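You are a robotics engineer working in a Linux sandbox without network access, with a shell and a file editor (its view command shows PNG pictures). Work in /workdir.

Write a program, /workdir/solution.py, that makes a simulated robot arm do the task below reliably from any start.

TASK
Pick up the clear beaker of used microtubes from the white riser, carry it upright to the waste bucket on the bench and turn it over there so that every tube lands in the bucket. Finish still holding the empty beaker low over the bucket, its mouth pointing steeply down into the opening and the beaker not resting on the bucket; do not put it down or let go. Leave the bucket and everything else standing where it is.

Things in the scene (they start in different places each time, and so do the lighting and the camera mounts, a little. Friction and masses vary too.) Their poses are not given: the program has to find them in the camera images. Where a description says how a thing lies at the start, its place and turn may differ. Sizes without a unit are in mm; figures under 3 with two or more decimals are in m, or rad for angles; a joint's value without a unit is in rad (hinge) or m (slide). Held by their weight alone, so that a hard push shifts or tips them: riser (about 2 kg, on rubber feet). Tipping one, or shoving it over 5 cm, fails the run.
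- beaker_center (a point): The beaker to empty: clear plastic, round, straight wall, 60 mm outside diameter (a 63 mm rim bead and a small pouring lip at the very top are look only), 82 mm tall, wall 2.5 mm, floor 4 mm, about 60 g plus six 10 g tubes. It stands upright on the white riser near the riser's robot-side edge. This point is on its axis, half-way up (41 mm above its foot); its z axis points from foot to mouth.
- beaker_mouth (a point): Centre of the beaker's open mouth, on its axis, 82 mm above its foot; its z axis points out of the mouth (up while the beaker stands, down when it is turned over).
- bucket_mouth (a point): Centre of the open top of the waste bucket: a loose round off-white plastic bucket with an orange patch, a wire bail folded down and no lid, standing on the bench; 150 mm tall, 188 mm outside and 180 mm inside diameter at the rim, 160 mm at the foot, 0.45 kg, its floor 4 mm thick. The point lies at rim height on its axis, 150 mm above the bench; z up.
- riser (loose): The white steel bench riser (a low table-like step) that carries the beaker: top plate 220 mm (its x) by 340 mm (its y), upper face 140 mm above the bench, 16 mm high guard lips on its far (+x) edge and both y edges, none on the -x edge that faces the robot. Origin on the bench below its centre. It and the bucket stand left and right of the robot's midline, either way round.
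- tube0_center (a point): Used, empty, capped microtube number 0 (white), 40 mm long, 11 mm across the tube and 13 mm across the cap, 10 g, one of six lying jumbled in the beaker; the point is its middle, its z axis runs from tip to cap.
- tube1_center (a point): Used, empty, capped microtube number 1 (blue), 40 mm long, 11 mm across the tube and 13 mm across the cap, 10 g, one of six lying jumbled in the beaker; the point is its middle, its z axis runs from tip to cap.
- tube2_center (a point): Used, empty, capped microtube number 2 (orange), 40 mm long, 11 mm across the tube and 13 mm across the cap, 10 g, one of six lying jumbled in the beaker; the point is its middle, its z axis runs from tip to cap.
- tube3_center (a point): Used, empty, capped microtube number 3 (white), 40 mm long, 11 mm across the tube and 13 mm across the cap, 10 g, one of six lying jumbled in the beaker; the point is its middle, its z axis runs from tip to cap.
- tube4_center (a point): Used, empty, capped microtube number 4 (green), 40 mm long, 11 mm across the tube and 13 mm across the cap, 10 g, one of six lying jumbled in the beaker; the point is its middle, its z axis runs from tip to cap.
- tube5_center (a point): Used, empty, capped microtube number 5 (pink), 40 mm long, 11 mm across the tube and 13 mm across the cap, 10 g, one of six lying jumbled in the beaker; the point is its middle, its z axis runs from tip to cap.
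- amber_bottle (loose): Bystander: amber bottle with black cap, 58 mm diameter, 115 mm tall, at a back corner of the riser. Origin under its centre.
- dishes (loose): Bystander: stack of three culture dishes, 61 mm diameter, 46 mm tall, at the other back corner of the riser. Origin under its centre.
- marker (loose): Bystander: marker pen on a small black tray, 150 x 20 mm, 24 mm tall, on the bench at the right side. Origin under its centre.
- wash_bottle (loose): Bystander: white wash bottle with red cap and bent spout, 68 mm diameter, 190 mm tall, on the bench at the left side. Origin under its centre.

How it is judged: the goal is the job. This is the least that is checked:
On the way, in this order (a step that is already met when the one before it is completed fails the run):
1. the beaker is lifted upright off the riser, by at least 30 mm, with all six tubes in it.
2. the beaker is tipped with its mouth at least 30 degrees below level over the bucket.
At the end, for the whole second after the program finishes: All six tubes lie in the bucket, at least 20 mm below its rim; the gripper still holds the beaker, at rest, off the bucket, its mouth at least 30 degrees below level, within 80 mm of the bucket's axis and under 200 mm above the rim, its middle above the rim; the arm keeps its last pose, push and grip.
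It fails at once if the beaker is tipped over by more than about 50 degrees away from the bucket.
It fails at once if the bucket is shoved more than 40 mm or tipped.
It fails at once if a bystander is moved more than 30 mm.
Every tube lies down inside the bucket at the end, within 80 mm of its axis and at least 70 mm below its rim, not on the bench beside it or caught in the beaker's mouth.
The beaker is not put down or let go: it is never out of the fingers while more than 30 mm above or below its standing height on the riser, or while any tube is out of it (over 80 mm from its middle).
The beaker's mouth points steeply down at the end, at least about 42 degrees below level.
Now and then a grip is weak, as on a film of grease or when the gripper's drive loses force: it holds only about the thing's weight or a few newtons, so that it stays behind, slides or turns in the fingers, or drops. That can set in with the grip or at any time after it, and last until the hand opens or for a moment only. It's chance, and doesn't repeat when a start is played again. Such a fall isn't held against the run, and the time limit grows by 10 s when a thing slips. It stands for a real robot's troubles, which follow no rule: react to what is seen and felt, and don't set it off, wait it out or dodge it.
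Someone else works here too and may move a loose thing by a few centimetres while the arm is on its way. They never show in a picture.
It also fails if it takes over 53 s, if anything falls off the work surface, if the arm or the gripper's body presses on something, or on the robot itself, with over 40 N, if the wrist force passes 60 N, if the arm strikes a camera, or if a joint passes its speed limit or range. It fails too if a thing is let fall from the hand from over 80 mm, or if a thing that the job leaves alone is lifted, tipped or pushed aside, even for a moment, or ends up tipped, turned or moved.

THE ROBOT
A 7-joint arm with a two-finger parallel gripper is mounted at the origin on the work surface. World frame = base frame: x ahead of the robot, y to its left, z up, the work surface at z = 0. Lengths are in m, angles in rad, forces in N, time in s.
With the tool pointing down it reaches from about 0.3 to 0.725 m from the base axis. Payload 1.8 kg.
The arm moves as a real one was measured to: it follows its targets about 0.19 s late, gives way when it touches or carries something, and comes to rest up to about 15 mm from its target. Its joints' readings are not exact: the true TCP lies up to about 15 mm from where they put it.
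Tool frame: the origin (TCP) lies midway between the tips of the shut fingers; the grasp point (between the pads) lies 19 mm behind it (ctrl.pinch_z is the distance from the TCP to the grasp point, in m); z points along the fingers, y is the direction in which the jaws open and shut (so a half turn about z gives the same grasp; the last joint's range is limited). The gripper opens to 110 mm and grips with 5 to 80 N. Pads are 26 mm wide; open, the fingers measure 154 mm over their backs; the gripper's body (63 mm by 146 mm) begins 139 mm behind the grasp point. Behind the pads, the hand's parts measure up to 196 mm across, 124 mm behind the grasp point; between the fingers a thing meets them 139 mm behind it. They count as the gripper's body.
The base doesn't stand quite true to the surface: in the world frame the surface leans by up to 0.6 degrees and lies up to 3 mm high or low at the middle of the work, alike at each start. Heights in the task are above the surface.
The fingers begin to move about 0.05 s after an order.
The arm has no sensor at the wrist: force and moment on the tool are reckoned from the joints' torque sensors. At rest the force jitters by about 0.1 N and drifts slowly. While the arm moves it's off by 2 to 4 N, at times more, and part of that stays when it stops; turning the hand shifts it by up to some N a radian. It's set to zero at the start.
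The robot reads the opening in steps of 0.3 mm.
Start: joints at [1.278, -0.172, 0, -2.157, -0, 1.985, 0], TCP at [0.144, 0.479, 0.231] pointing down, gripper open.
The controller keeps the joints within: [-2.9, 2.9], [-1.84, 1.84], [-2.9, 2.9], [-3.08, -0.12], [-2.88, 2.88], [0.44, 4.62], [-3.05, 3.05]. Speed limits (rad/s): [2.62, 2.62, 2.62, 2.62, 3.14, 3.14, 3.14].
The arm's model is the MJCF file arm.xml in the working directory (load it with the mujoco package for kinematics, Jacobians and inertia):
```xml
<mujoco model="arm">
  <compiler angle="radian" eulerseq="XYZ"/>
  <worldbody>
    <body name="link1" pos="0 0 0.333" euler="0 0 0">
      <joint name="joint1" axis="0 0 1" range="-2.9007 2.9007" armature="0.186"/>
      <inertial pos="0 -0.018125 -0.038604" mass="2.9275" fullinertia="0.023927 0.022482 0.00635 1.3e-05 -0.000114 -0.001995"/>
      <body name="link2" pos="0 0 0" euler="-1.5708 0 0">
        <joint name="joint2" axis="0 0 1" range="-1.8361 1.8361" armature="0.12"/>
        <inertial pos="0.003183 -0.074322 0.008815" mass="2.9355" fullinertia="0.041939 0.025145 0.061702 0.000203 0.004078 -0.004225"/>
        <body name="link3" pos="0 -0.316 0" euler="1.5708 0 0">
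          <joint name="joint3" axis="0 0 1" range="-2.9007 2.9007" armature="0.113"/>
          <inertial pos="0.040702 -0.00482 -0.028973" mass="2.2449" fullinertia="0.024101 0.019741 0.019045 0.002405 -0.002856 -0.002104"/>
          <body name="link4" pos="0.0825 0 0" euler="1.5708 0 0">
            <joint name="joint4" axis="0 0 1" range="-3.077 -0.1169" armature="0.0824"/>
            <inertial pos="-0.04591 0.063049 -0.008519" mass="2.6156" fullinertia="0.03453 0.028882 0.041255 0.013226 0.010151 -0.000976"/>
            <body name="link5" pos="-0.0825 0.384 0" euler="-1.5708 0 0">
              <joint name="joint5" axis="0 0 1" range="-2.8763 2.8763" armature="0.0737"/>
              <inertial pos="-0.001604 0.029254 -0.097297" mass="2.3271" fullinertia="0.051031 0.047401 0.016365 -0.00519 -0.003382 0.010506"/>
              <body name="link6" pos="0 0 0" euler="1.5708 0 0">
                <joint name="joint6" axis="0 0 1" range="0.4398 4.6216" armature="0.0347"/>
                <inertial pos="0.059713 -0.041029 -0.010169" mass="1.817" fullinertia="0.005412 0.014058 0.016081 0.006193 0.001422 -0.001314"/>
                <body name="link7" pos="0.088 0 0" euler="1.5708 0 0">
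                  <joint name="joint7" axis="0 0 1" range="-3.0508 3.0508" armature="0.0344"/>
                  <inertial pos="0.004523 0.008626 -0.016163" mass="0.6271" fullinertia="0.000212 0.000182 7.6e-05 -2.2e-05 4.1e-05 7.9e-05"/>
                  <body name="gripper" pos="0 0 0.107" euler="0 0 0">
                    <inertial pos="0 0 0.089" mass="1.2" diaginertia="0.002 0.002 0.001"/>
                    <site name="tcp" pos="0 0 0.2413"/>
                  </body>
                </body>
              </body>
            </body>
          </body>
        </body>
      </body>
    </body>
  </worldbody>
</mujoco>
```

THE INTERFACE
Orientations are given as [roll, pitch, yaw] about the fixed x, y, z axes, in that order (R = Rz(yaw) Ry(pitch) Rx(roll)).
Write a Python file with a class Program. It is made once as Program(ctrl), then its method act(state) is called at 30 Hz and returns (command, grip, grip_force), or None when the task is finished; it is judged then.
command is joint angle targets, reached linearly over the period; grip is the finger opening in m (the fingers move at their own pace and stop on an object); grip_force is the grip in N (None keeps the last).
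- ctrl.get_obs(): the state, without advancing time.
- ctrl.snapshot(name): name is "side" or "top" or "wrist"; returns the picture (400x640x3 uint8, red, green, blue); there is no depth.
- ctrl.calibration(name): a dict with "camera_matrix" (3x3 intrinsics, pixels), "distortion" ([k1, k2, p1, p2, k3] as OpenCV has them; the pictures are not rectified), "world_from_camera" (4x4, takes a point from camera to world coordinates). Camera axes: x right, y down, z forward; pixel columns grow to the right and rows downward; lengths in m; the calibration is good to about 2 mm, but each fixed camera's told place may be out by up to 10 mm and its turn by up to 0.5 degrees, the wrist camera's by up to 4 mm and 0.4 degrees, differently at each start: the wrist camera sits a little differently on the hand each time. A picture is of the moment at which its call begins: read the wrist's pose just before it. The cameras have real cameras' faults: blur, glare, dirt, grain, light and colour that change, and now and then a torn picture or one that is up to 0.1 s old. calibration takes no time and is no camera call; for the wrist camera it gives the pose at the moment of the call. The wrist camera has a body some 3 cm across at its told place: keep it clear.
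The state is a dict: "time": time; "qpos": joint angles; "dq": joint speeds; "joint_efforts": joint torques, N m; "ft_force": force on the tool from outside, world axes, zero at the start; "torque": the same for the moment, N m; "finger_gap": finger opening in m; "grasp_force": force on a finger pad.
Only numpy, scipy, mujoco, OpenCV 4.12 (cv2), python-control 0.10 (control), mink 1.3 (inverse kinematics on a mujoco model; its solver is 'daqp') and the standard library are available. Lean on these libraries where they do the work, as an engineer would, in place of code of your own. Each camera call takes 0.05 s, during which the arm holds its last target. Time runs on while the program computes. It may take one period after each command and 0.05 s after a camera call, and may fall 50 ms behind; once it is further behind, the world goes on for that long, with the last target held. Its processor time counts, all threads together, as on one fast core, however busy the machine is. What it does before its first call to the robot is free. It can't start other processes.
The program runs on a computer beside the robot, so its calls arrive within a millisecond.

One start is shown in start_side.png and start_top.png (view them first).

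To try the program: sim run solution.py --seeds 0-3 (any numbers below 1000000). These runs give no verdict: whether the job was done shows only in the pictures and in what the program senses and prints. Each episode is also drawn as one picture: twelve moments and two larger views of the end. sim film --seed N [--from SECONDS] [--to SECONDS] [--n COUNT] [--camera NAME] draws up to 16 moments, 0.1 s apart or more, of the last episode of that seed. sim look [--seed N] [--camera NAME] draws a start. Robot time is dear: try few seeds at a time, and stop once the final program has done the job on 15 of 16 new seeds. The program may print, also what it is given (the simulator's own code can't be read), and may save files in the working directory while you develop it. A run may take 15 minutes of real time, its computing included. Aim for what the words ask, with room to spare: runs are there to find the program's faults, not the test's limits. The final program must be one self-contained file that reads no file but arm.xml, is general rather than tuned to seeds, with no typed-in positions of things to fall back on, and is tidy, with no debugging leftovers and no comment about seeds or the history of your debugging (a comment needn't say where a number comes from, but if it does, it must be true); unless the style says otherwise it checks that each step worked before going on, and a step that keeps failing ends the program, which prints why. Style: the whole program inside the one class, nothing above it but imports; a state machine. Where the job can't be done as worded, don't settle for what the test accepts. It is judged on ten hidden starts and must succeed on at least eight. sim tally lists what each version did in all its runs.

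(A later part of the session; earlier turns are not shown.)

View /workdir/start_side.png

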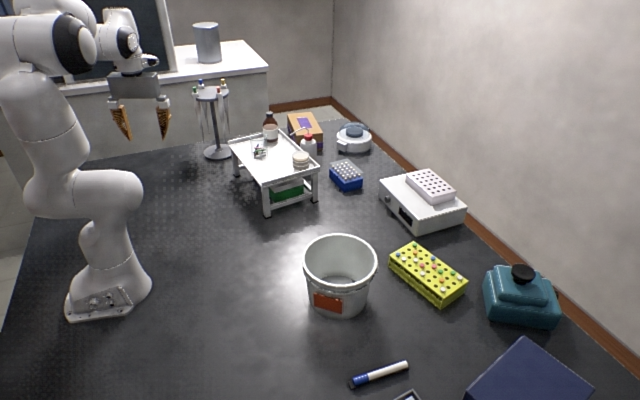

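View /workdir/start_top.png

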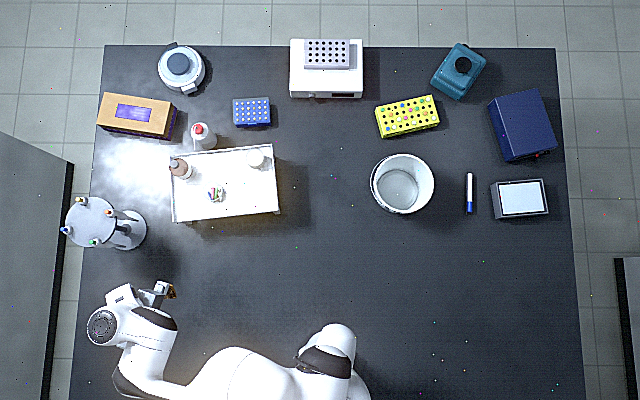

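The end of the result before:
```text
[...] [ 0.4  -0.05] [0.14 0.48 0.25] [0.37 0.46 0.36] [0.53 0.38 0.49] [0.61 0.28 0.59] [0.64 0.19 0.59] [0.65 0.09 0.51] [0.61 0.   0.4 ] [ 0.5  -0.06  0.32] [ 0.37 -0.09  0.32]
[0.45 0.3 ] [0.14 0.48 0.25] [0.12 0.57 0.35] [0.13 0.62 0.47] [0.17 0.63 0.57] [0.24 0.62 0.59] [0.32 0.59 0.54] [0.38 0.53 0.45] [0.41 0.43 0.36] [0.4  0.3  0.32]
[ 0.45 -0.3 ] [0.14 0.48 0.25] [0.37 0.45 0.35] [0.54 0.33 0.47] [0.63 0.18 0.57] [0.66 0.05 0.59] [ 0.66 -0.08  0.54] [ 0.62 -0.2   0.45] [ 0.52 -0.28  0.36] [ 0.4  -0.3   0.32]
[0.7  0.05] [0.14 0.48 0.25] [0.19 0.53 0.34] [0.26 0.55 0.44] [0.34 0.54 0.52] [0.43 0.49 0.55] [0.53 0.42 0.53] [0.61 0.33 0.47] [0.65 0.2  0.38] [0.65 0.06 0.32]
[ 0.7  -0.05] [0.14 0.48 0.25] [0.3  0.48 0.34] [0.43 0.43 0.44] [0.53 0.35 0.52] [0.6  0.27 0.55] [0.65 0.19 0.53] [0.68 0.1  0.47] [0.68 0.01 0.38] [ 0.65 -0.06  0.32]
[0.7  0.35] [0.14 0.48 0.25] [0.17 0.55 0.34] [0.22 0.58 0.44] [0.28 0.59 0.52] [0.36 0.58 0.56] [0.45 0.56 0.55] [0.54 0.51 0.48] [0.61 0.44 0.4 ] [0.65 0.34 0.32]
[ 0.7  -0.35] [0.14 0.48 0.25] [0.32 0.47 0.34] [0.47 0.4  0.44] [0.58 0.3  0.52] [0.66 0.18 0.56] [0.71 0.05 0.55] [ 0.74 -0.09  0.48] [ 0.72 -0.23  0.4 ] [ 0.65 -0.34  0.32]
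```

```bash
cd /workdir; sim run dev/run1.py --seeds 0,11,10,18 2>&1 || sim run dev/run1.py --seeds 0-3; ls pics dev
```

```text
seed 0: ran (26.57 s, 0.12 s of it while the program computed)
  peaks (forces smoothed over 0.04 s; joint_speed as a share of its limit): {'wrist_N': 2.15, 'joint_speed': 0.55}
  printed:
    232725
    high 3.7 err [-1.2 -0.6 -3.3] bias [ 0.02  -0.001 -0.012  0.01   0.025  0.018 -0.028] F [-0.7  -1.76  2.03] 0.10984999999999999 0.0
    pre 6.5 err [2.3 0.8 4.1] bias [-0.007  0.01  -0.004 -0.002 -0.027  0.027  0.03 ] F [-0.01 -2.74  3.17] 0.10984999999999999 0.0
    at 9.1 err [ 0.1 -1.   1.2] bias [-0.009  0.01   0.003  0.018 -0.017 -0.004  0.02 ] F [-1.27 -4.32  3.27] 0.10984999999999999 0.0
    shut 10.4 err [0.1 1.5 0.7] bias [-0.009  0.01   0.003  0.018 -0.017 -0.004  0.02 ] F [-0.31 -3.9   3.53] 0.0572 25.0
    lift 13.0 err [ 2.3  1.3 -1.6] bias [ 0.007 -0.028  0.004  0.007  0.027 -0.011 -0.041] F [ 1.41 -3.51  1.85] 0.0572 25.0
    bucket 17.5 err [ 0.3 -1.6 -0.1] bias [-0.017  0.012  0.014  0.028 -0.024  0.027  0.031] F [-0.77 -4.64  0.32] 0.0572 25.0
    low 20.1 err [ 3.6 -0.8  4.2] bias [ 0.012  0.008  0.002  0.005  0.022  0.035 -0.021] F [-0.37 -1.06  2.6 ] 0.0572 25.0
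    end 25.1 err [ 1.9 -0.2  0.3] bias [ 0.013 -0.009 -0.008 -0.009  0.017  0.029  0.012] F [-0.77 -4.45 -4.96] 0.0572 25.0
seed 11: ran (27.67 s, 0.12 s of it while the program computed)
  peaks (forces smoothed over 0.04 s; joint_speed as a share of its limit): {'wrist_N': 2.3, 'joint_speed': 0.5}
  printed:
    217033
    high 3.7 err [-0.7 -1.  -2.9] bias [ 0.019 -0.001 -0.013  0.015  0.022  0.019 -0.029] F [-1.89  0.52 -2.01] 0.10984999999999999 0.0
    pre 6.5 err [-1.   2.2  3.1] bias [ 0.01   0.003 -0.01  -0.013 -0.025 -0.004  0.033] F [-2.28  1.01 -1.09] 0.10984999999999999 0.0
    at 9.1 err [-1.5  0.1  0. ] bias [-0.006  0.015 -0.004  0.015 -0.018 -0.003  0.021] F [-2.92 -0.95 -1.91] 0.10984999999999999 0.0
    shut 10.4 err [1.  0.4 0.2] bias [-0.006  0.015 -0.004  0.015 -0.018 -0.003  0.021] F [-3.39  0.54 -1.41] 0.056874999999999995 25.0
    lift 13.0 err [ 2.6 -0.5 -3.4] bias [ 0.007 -0.022  0.004  0.014  0.023  0.023 -0.039] F [-1.63  1.7  -4.95] 0.056874999999999995 25.0
    bucket 18.6 err [ 0.6 -0.7  1.2] bias [-0.016  0.014  0.015  0.029 -0.02   0.029  0.031] F [-1.68 -0.17 -2.76] 0.056874999999999995 25.0
    low 21.2 err [ 2.  -1.9  6.7] bias [ 0.008  0.004  0.004  0.003  0.022  0.014 -0.019] F [-2.42  1.32 -2.87] 0.056874999999999995 25.0
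    end 26.2 err [ 1.  -0.   1.6] bias [ 0.007 -0.006 -0.005 -0.015  0.024  0.007 -0.029] F [-3.74 -0.94 -0.05] 0.056874999999999995 25.0
seed 10: ran (26.57 s, 0.12 s of it while the program computed)
  peaks (forces smoothed over 0.04 s; joint_speed as a share of its limit): {'wrist_N': 1.94, 'joint_speed': 0.55}
  printed:
    249366
    high 3.7 err [-0.6 -1.6 -3.3] bias [ 0.008 -0.001 -0.003  0.01   0.023  0.018 -0.027] F [2.08 0.63 0.61] 0.10984999999999999 0.0
    pre 6.5 err [2.  1.3 3.3] bias [-0.007  0.009 -0.006 -0.003 -0.027  0.027  0.03 ] F [0.61 1.17 1.34] 0.10984999999999999 0.0
    at 9.1 err [-0.4 -0.5  0.8] bias [-0.002  0.011 -0.008  0.016 -0.019 -0.005  0.023] F [ 1.59 -1.12  1.46] 0.10984999999999999 0.0
    shut 10.4 err [0.5 0.7 0.3] bias [-0.002  0.011 -0.008  0.016 -0.019 -0.005  0.023] F [ 0.43 -0.59 -1.1 ] 0.056549999999999996 25.0
    lift 13.0 err [ 2.4  0.7 -1.7] bias [ 0.014 -0.028 -0.005  0.007  0.026 -0.013 -0.04 ] F [1.06 0.38 0.35] 0.056549999999999996 25.0
    bucket 17.5 err [-0.7 -1.6 -0. ] bias [-0.019  0.013  0.012  0.026 -0.025  0.026  0.029] F [ 0.62  0.1  -1.59] 0.056549999999999996 25.0
    low 20.1 err [ 3.1 -1.   4. ] bias [ 0.013  0.009  0.002  0.008  0.021  0.034 -0.02 ] F [ 0.87  0.74 -0.58] 0.056549999999999996 25.0
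    end 25.1 err [ 2.  -0.6  0.3] bias [ 0.014 -0.008 -0.009 -0.008  0.016  0.028  0.014] F [ 1.38 -0.61 -0.01] 0.056549999999999996 25.0
seed 18: ran (26.87 s, 0.12 s of it while the program computed)
  peaks (forces smoothed over 0.04 s; joint_speed as a share of its limit): {'wrist_N': 2.19, 'joint_speed': 0.57}
  printed:
    234050
    high 4.0 err [ 0.5 -0.1 -2. ] bias [-0.019 -0.007  0.011  0.002 -0.021  0.02   0.029] F [ 1.74 -0.18  1.91] 0.10984999999999999 0.0
    pre 6.8 err [ 0.9 -1.1  3.9] bias [ 0.005  0.008  0.007 -0.007  0.026  0.019 -0.028] F [2.58 0.47 1.42] 0.10984999999999999 0.0
    at 9.4 err [-0.3  0.7  0.8] bias [ 0.007  0.01   0.002  0.014  0.017 -0.003 -0.017] F [ 2.3  -0.28  2.41] 0.10984999999999999 0.0
    shut 10.7 err [ 0.7 -0.6  0.4] bias [ 0.007  0.01   0.002  0.014  0.017 -0.003 -0.017] F [1.68 0.69 2.81] 0.056874999999999995 20.7
    lift 13.3 err [ 1.6  0.1 -1.9] bias [-0.008 -0.03  -0.003  0.01  -0.027 -0.009  0.047] F [ 1.78 -0.78 -0.63] 0.056874999999999995 20.7
    bucket 17.8 err [-0.6  1.6  0.6] bias [ 0.019  0.016 -0.013  0.027  0.025  0.027 -0.025] F [ 3.33 -0.33  0.65] 0.056874999999999995 20.7
    low 20.4 err [ 2.7 -0.2  3.1] bias [-0.01   0.008 -0.004  0.012 -0.022  0.033  0.024] F [ 3.66 -0.73 -0.06] 0.056874999999999995 20.7
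    end 25.4 err [2.8 0.1 2. ] bias [-0.011 -0.005  0.006 -0.004 -0.017  0.028 -0.017] F [ 1.94 -1.84 -0.17] 0.056874999999999995 20.7
seed 0 drawn, picture: /workdir/pics/film_24_0.png
seed 10 drawn, picture: /workdir/pics/film_24_10.png
seed 11 drawn, picture: /workdir/pics/film_24_11.png
seed 18 drawn, picture: /workdir/pics/film_24_18.png
4 run
dev:
a.png
b.png
d_217033.pkl
d_232725.pkl
d_234050.pkl
d_249366.pkl
kin.py
p_0_50998.pkl
p_1_51255.pkl
p_2_51467.pkl
p_3_51514.pkl
p_x206053.pkl
p_x212086.pkl
p_x217033.pkl
p_x220253.pkl
p_x221879.pkl
p_x222275.pkl
p_x225168.pkl
p_x229793.pkl
p_x234050.pkl
p_x242861.pkl
p_x244158.pkl
p_x246489.pkl
p_x247656.pkl
p_x247859.pkl
p_x248032.pkl
p_x249366.pkl
probe.py
run1.py
t1.py
t2.py
tail1.py
v.py
v2.py

pics:
film_24_0.png
film_24_10.png
film_24_11.png
film_24_18.png
look_1.png
look_2.png
```

```bash
cd /workdir; cat > dev/v3.py <<'E'
import pickle,glob,cv2,numpy as np,sys
rows=[];r2=[]
for f in sorted(glob.glob('dev/d_*.pkl')):
    sh=pickle.load(open(f,'rb'))[0]
    rows.append(np.hstack([cv2.resize(sh[k][0][130:370,210:450],None,fx=2,fy=2,interpolation=cv2.INTER_CUBIC) for k in ['high','pre','shut','lift']]))
    r2.append(np.hstack([sh[k][0] for k in ['bucket','low','end']]))
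cv2.imwrite('dev/a.png',np.vstack(rows)[:,:,::-1]);cv2.imwrite('dev/b.png',np.vstack(r2)[:,:,::-1])
E
python dev/v3.py
```

View /workdir/pics/film_24_0.png

View /workdir/dev/a.png

View /workdir/dev/b.png

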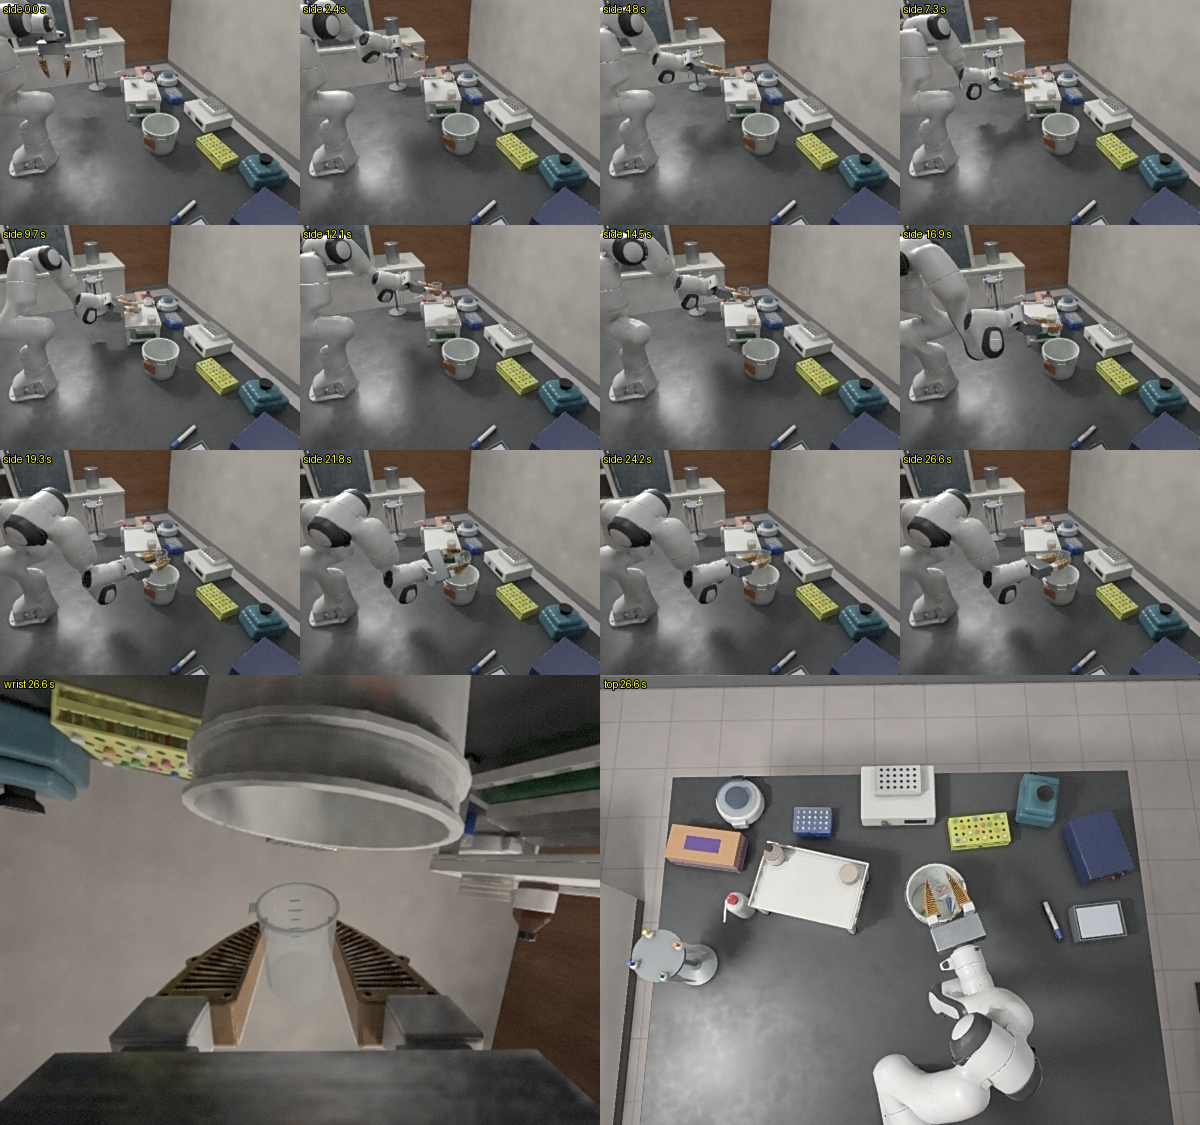

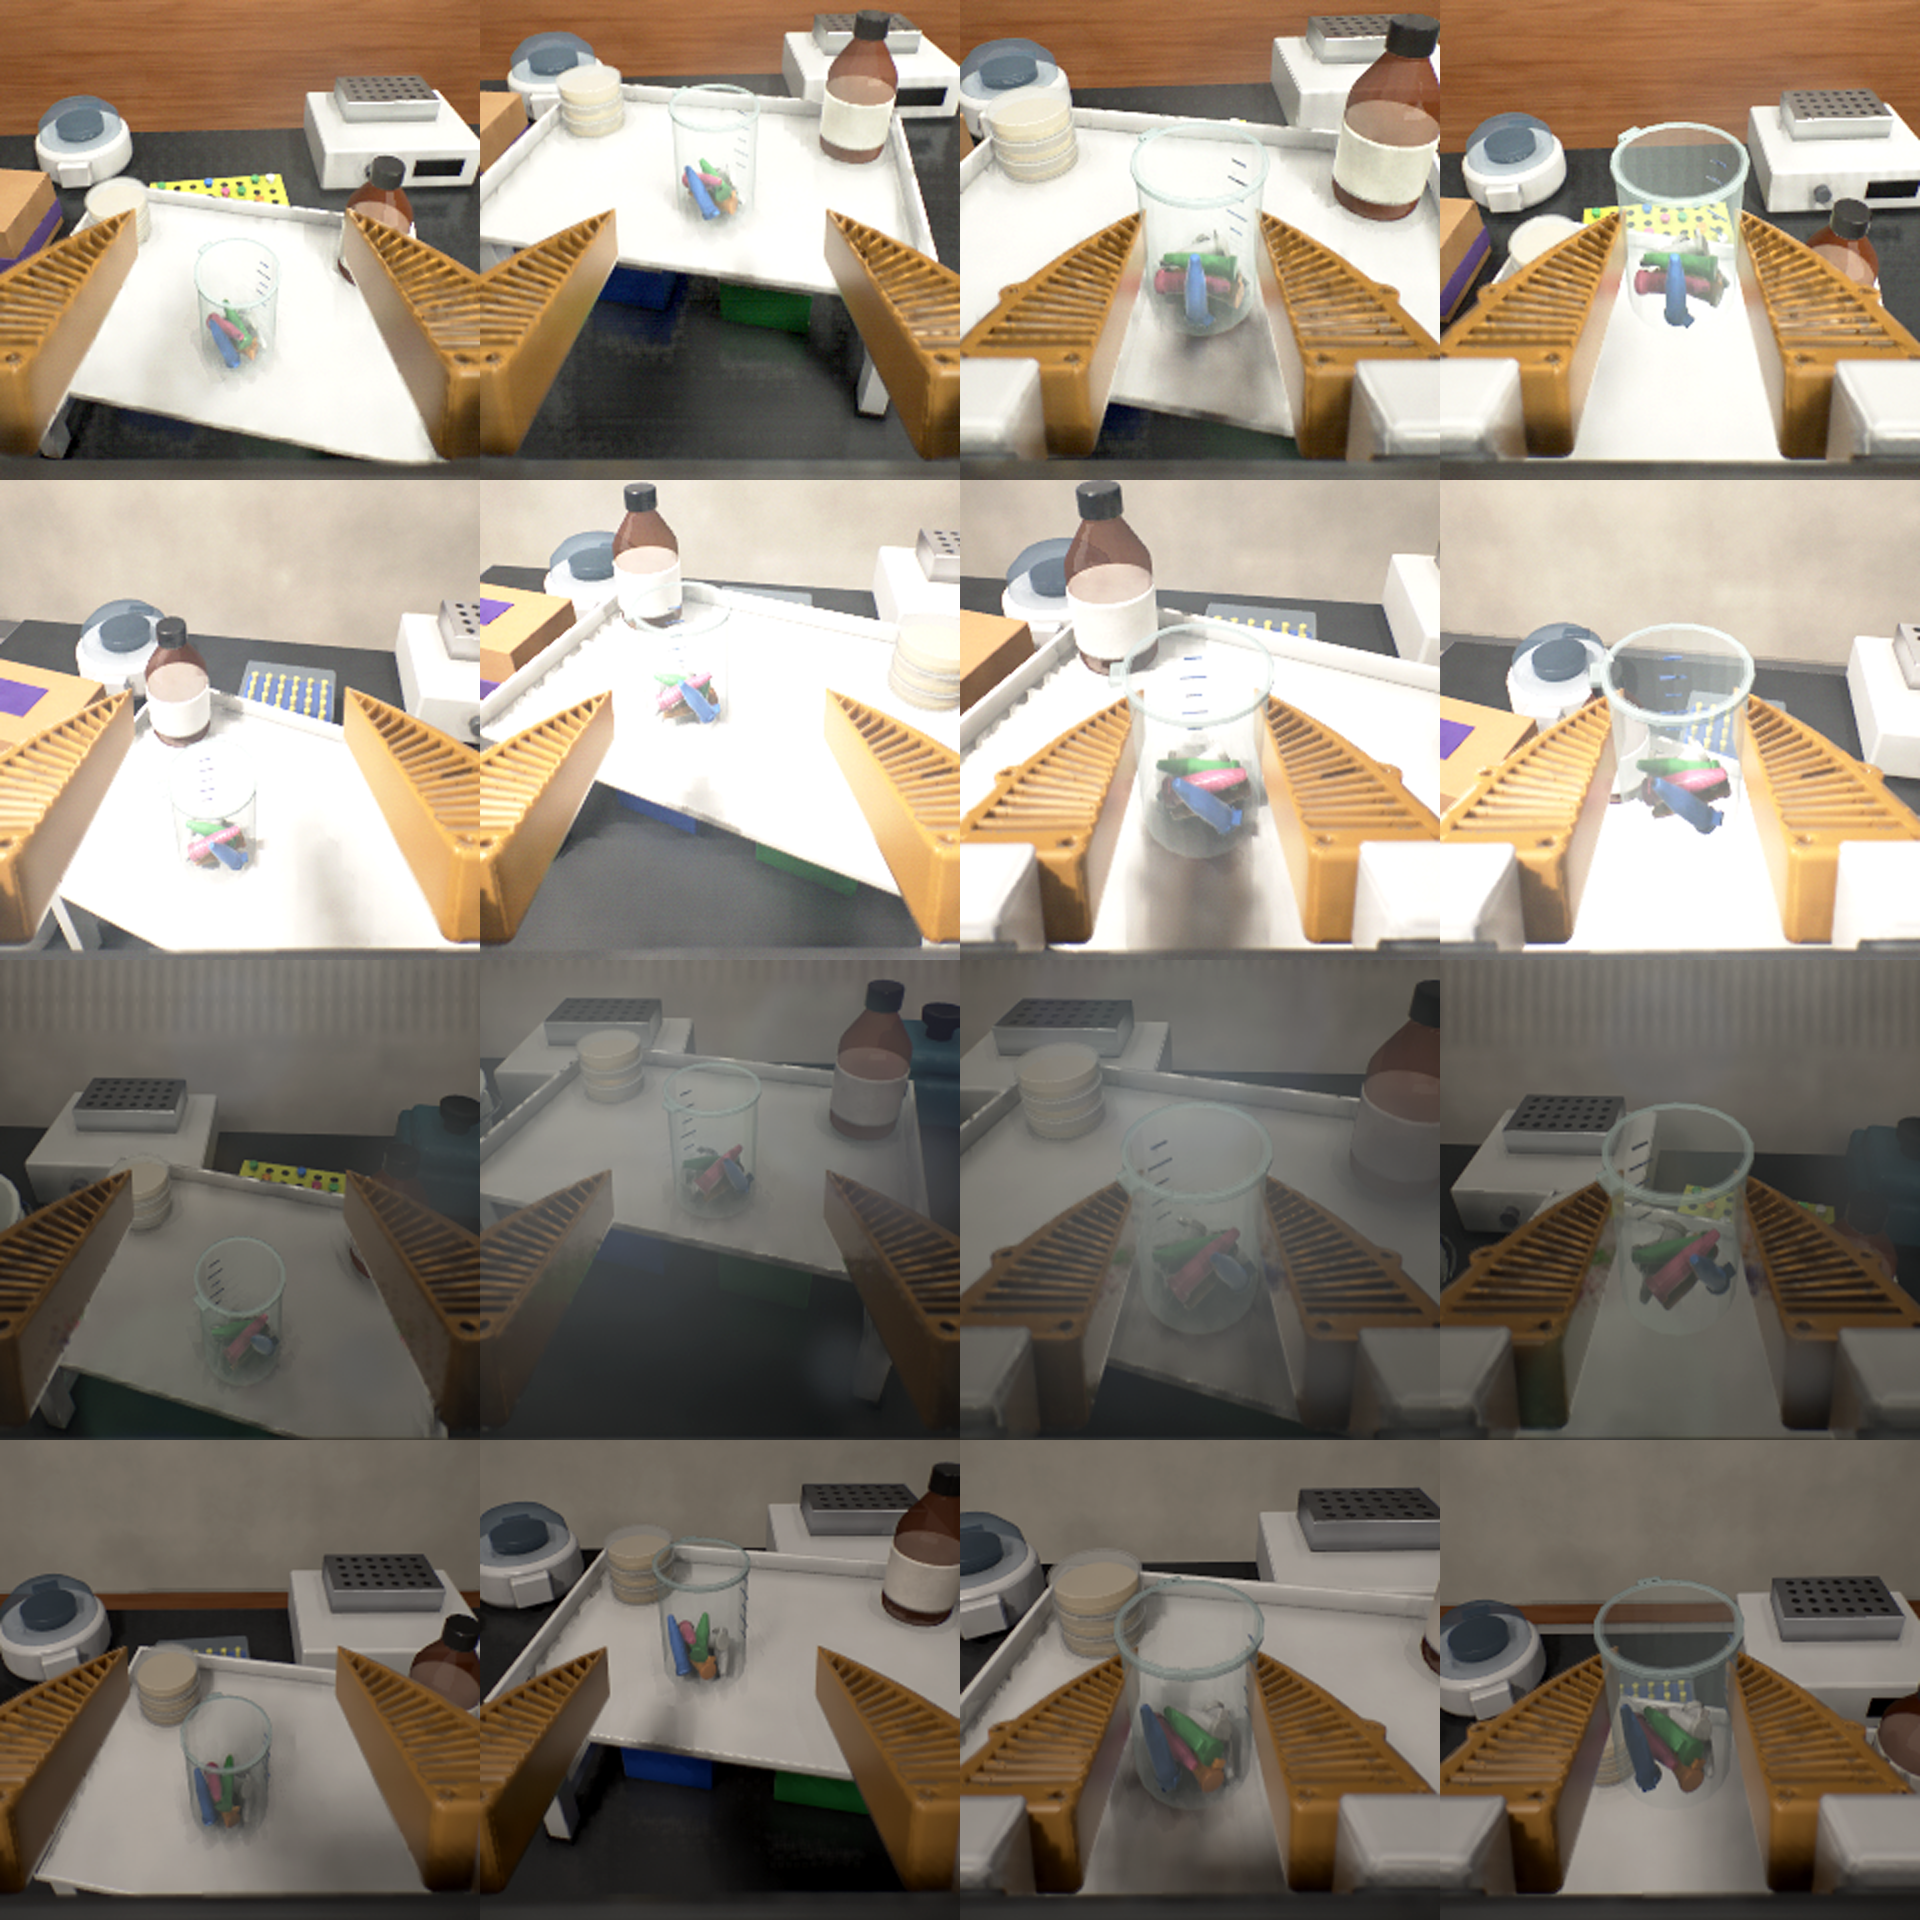

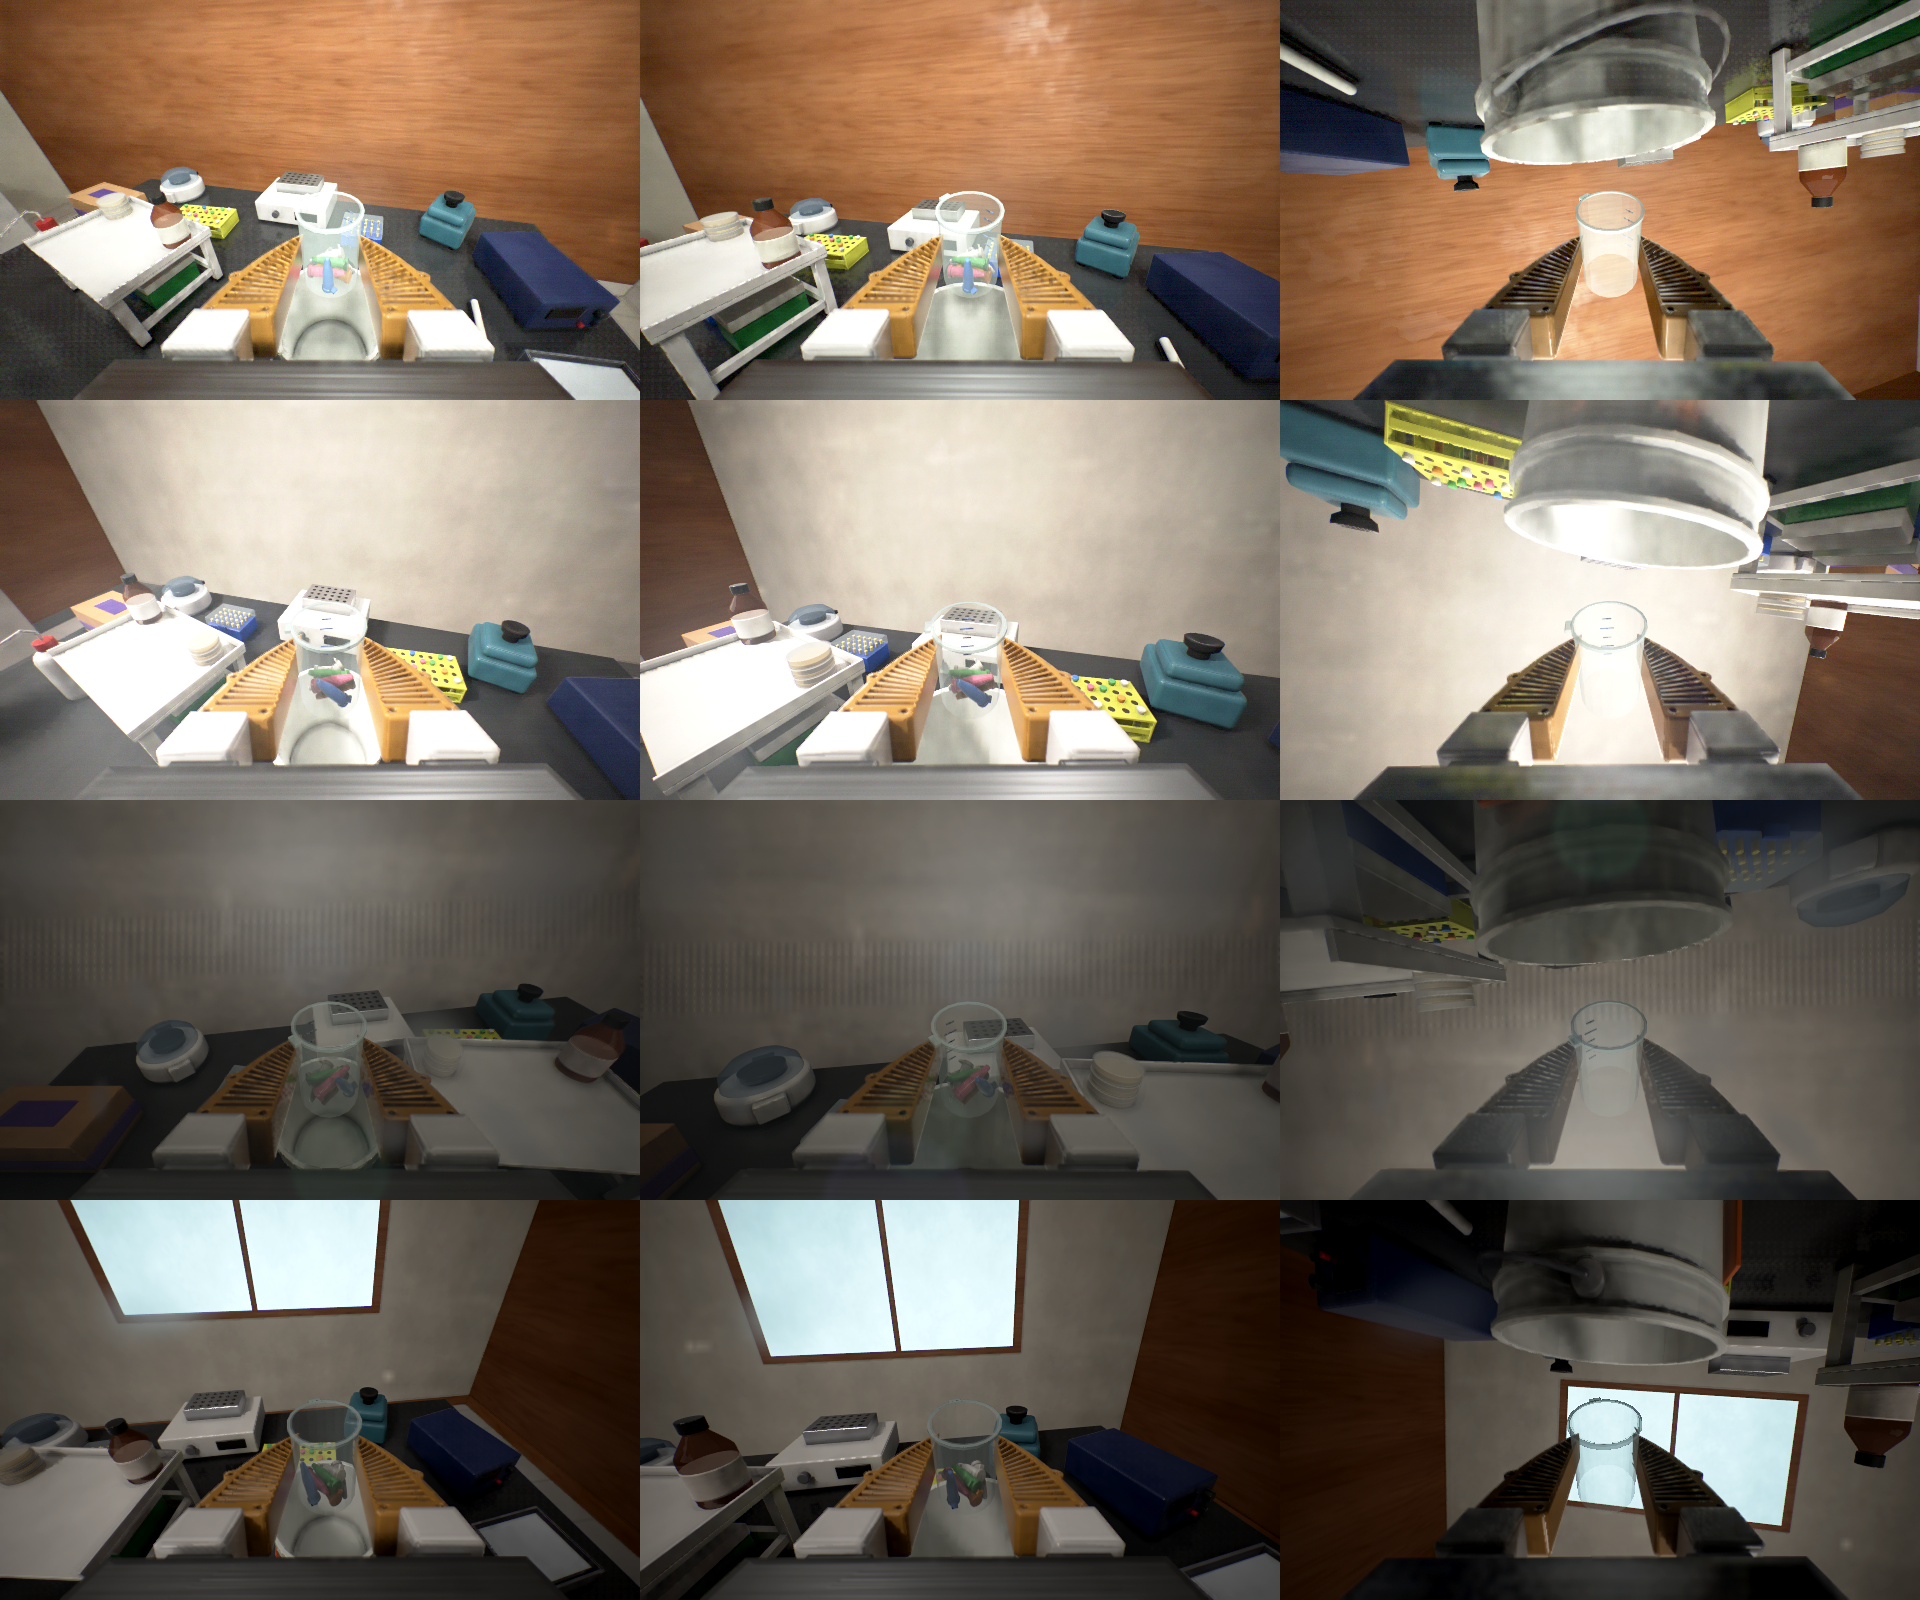

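```bash
cd /workdir; cat > dev/tr.py <<'E'
import pickle,numpy as np,sys,matplotlib.pyplot as plt
sh,tr,sv=pickle.load(open('dev/d_249366.pkl','rb'))
t=np.array([a[0]['time'] for a in tr]);q=np.array([a[0]['qpos'] for a in tr]);r=np.array([a[1] for a in tr]);b=np.array([a[2] for a in tr])
f,ax=plt.subplots(8,1,figsize=(18,14))
for j in range(7):
    for dl,c in((0.1,'c'),(0.15,'b'),(.19,'m')):
        ax[j].plot(t,np.interp(t-dl,t,r[:,j]+b[:,j])-q[:,j],c)
    ax[j].plot(t,np.gradient(r[:,j],t)*.05,'r');ax[j].grid();ax[j].set_ylim(-.07,.07)
ax[7].plot(t,[a[0]['finger_gap']*1000 for a in tr]);ax[7].plot(t,[a[0]['grasp_force'] for a in tr])
plt.tight_layout();plt.savefig('dev/a.png')
for k,v in sh.items(): print(k,v[3].T@(v[1]['world_from_camera'][:3,3]-v[2]))
E
python dev/tr.py
cat > dev/v4.py <<'E'
import pickle,glob,cv2,numpy as np,sys
rows=[]
for f in sorted(glob.glob('dev/d_*.pkl')):
    sh=pickle.load(open(f,'rb'))[0]
    row=[]
    for k in ['high','pre','at','lift']:
        im=sh[k][0][160:330,260:400].astype('f4')
        L=np.log(im+15)
        t=(L[...,1]+L[...,2])/2-L[...,0]
        t=cv2.GaussianBlur(t,(0,0),.9)-cv2.GaussianBlur(t,(0,0),3)
        g=L[...,0];g=cv2.GaussianBlur(g,(0,0),.8)-cv2.GaussianBlur(g,(0,0),2.5)
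        row+= [np.clip(128+t*4000,0,255),np.clip(128+g*2000,0,255)]
    rows.append(np.hstack(row))
cv2.imwrite('dev/b.png',cv2.resize(np.vstack(rows).astype('u1'),None,fx=1.75,fy=1.75))
E
python dev/v4.py
```

View /workdir/dev/a.png

View /workdir/dev/b.png

```text
high [ 0.08344052  0.0039217  -0.20250601]
pre [ 0.08344254  0.00392298 -0.20250582]
at [ 0.08344247  0.00392121 -0.2025059 ]
shut [ 0.08344045  0.00392265 -0.20250449]
lift [ 0.08343874  0.00392234 -0.2025052 ]
bucket [ 0.0834396   0.00392143 -0.20250684]
low [ 0.08343798  0.00392252 -0.20250689]
end [ 0.08344022  0.00392098 -0.20250758]
```

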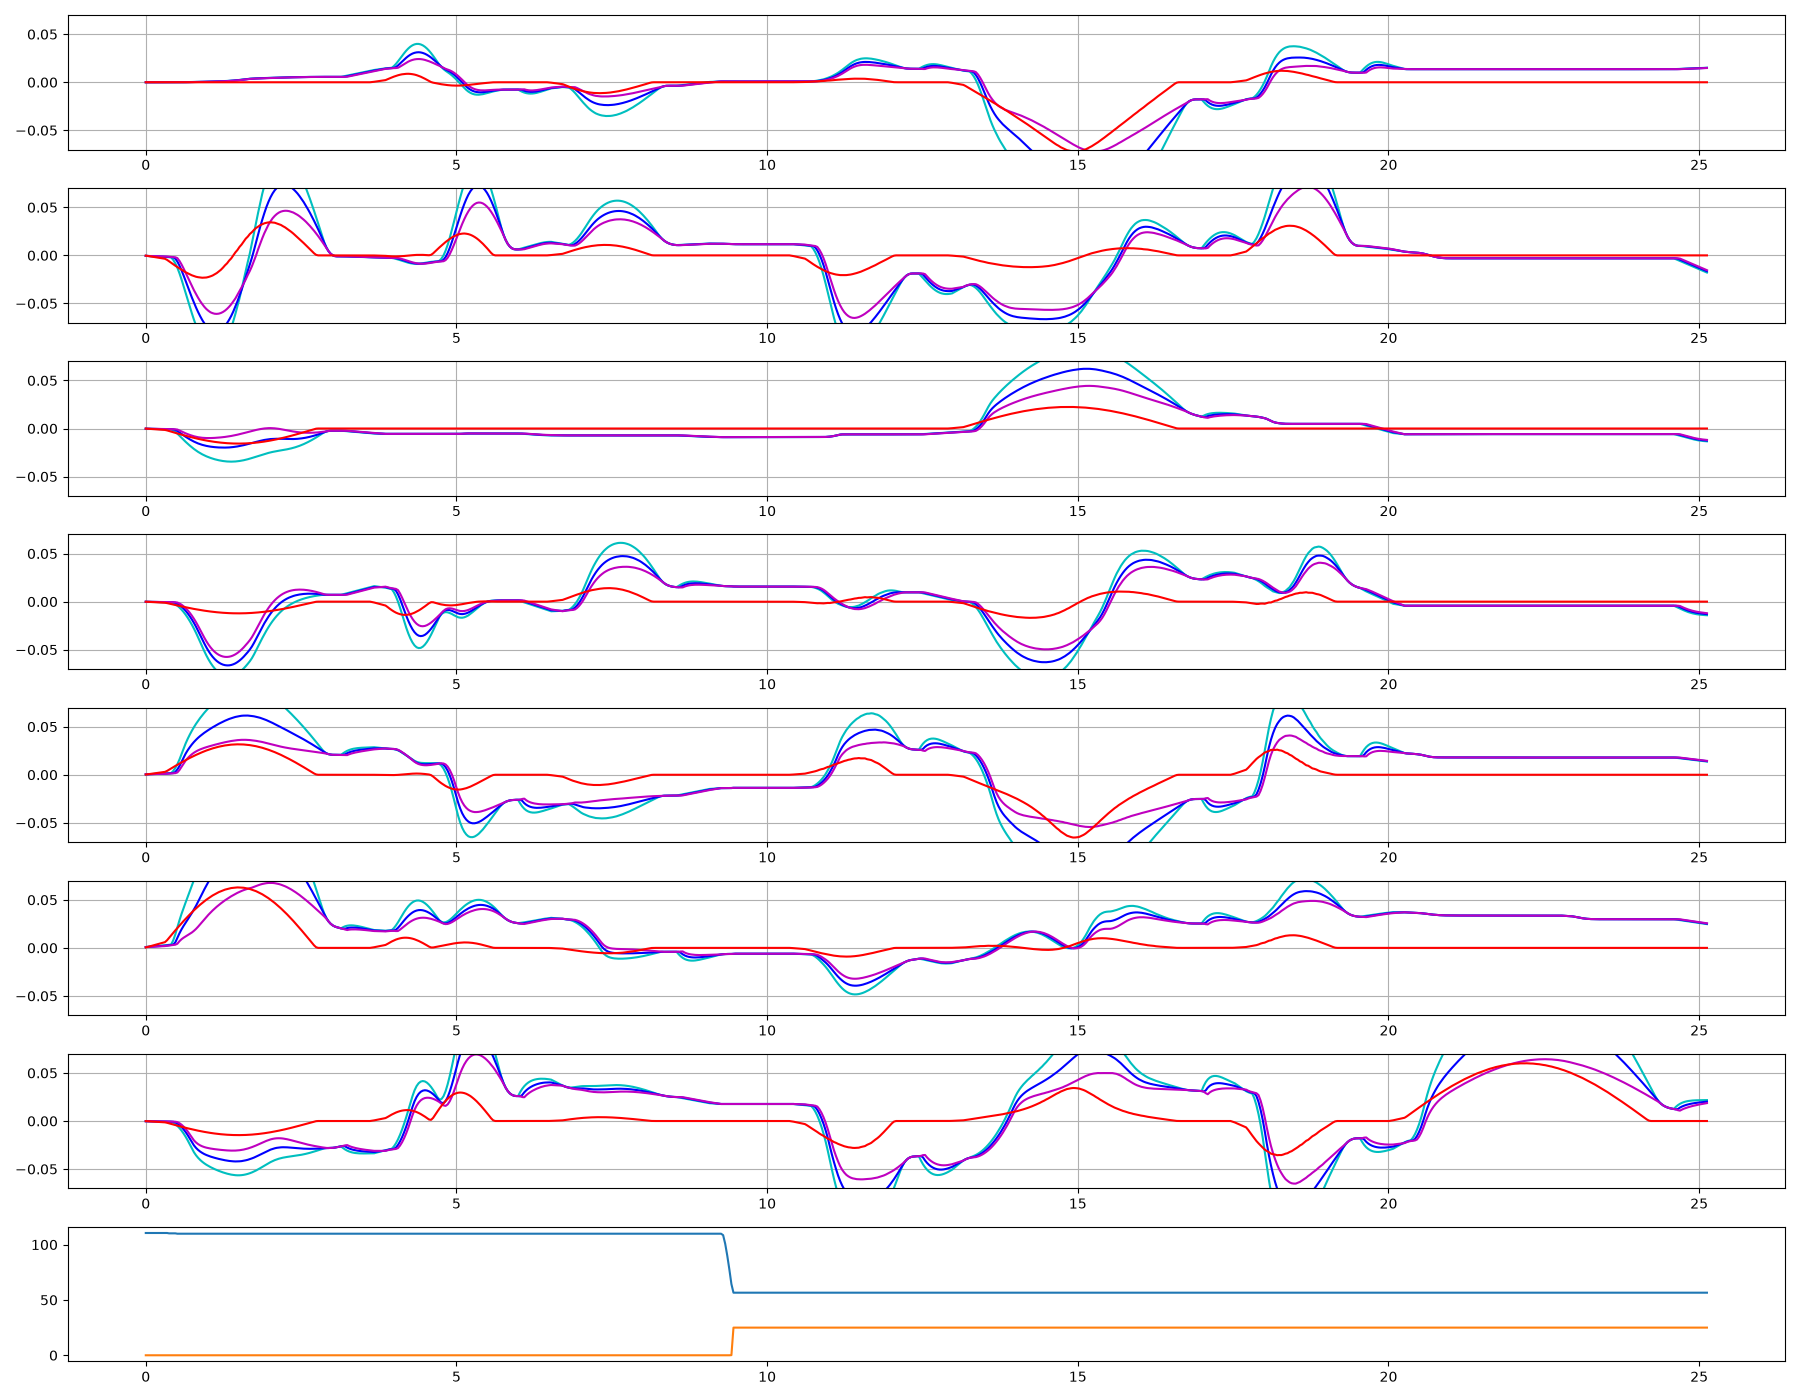

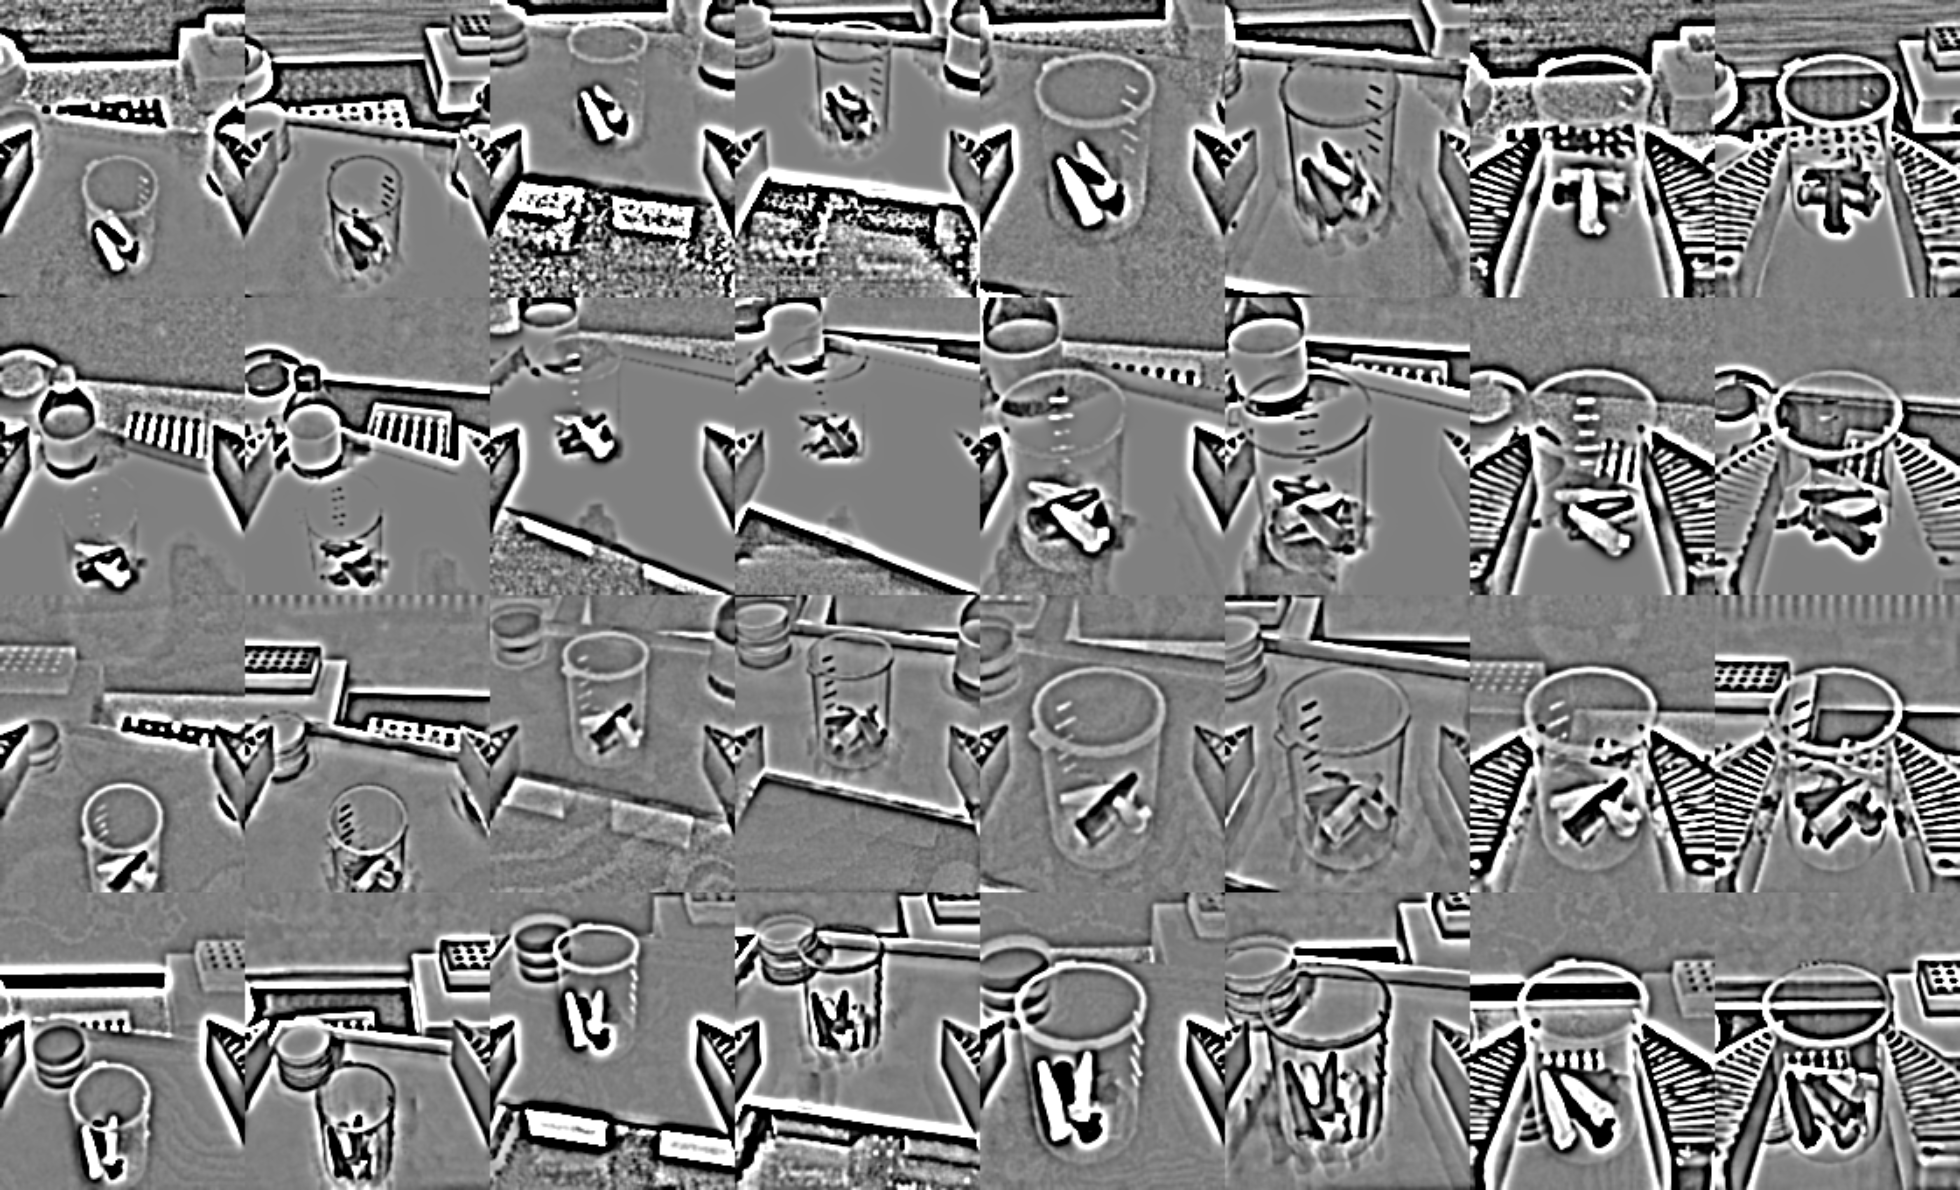

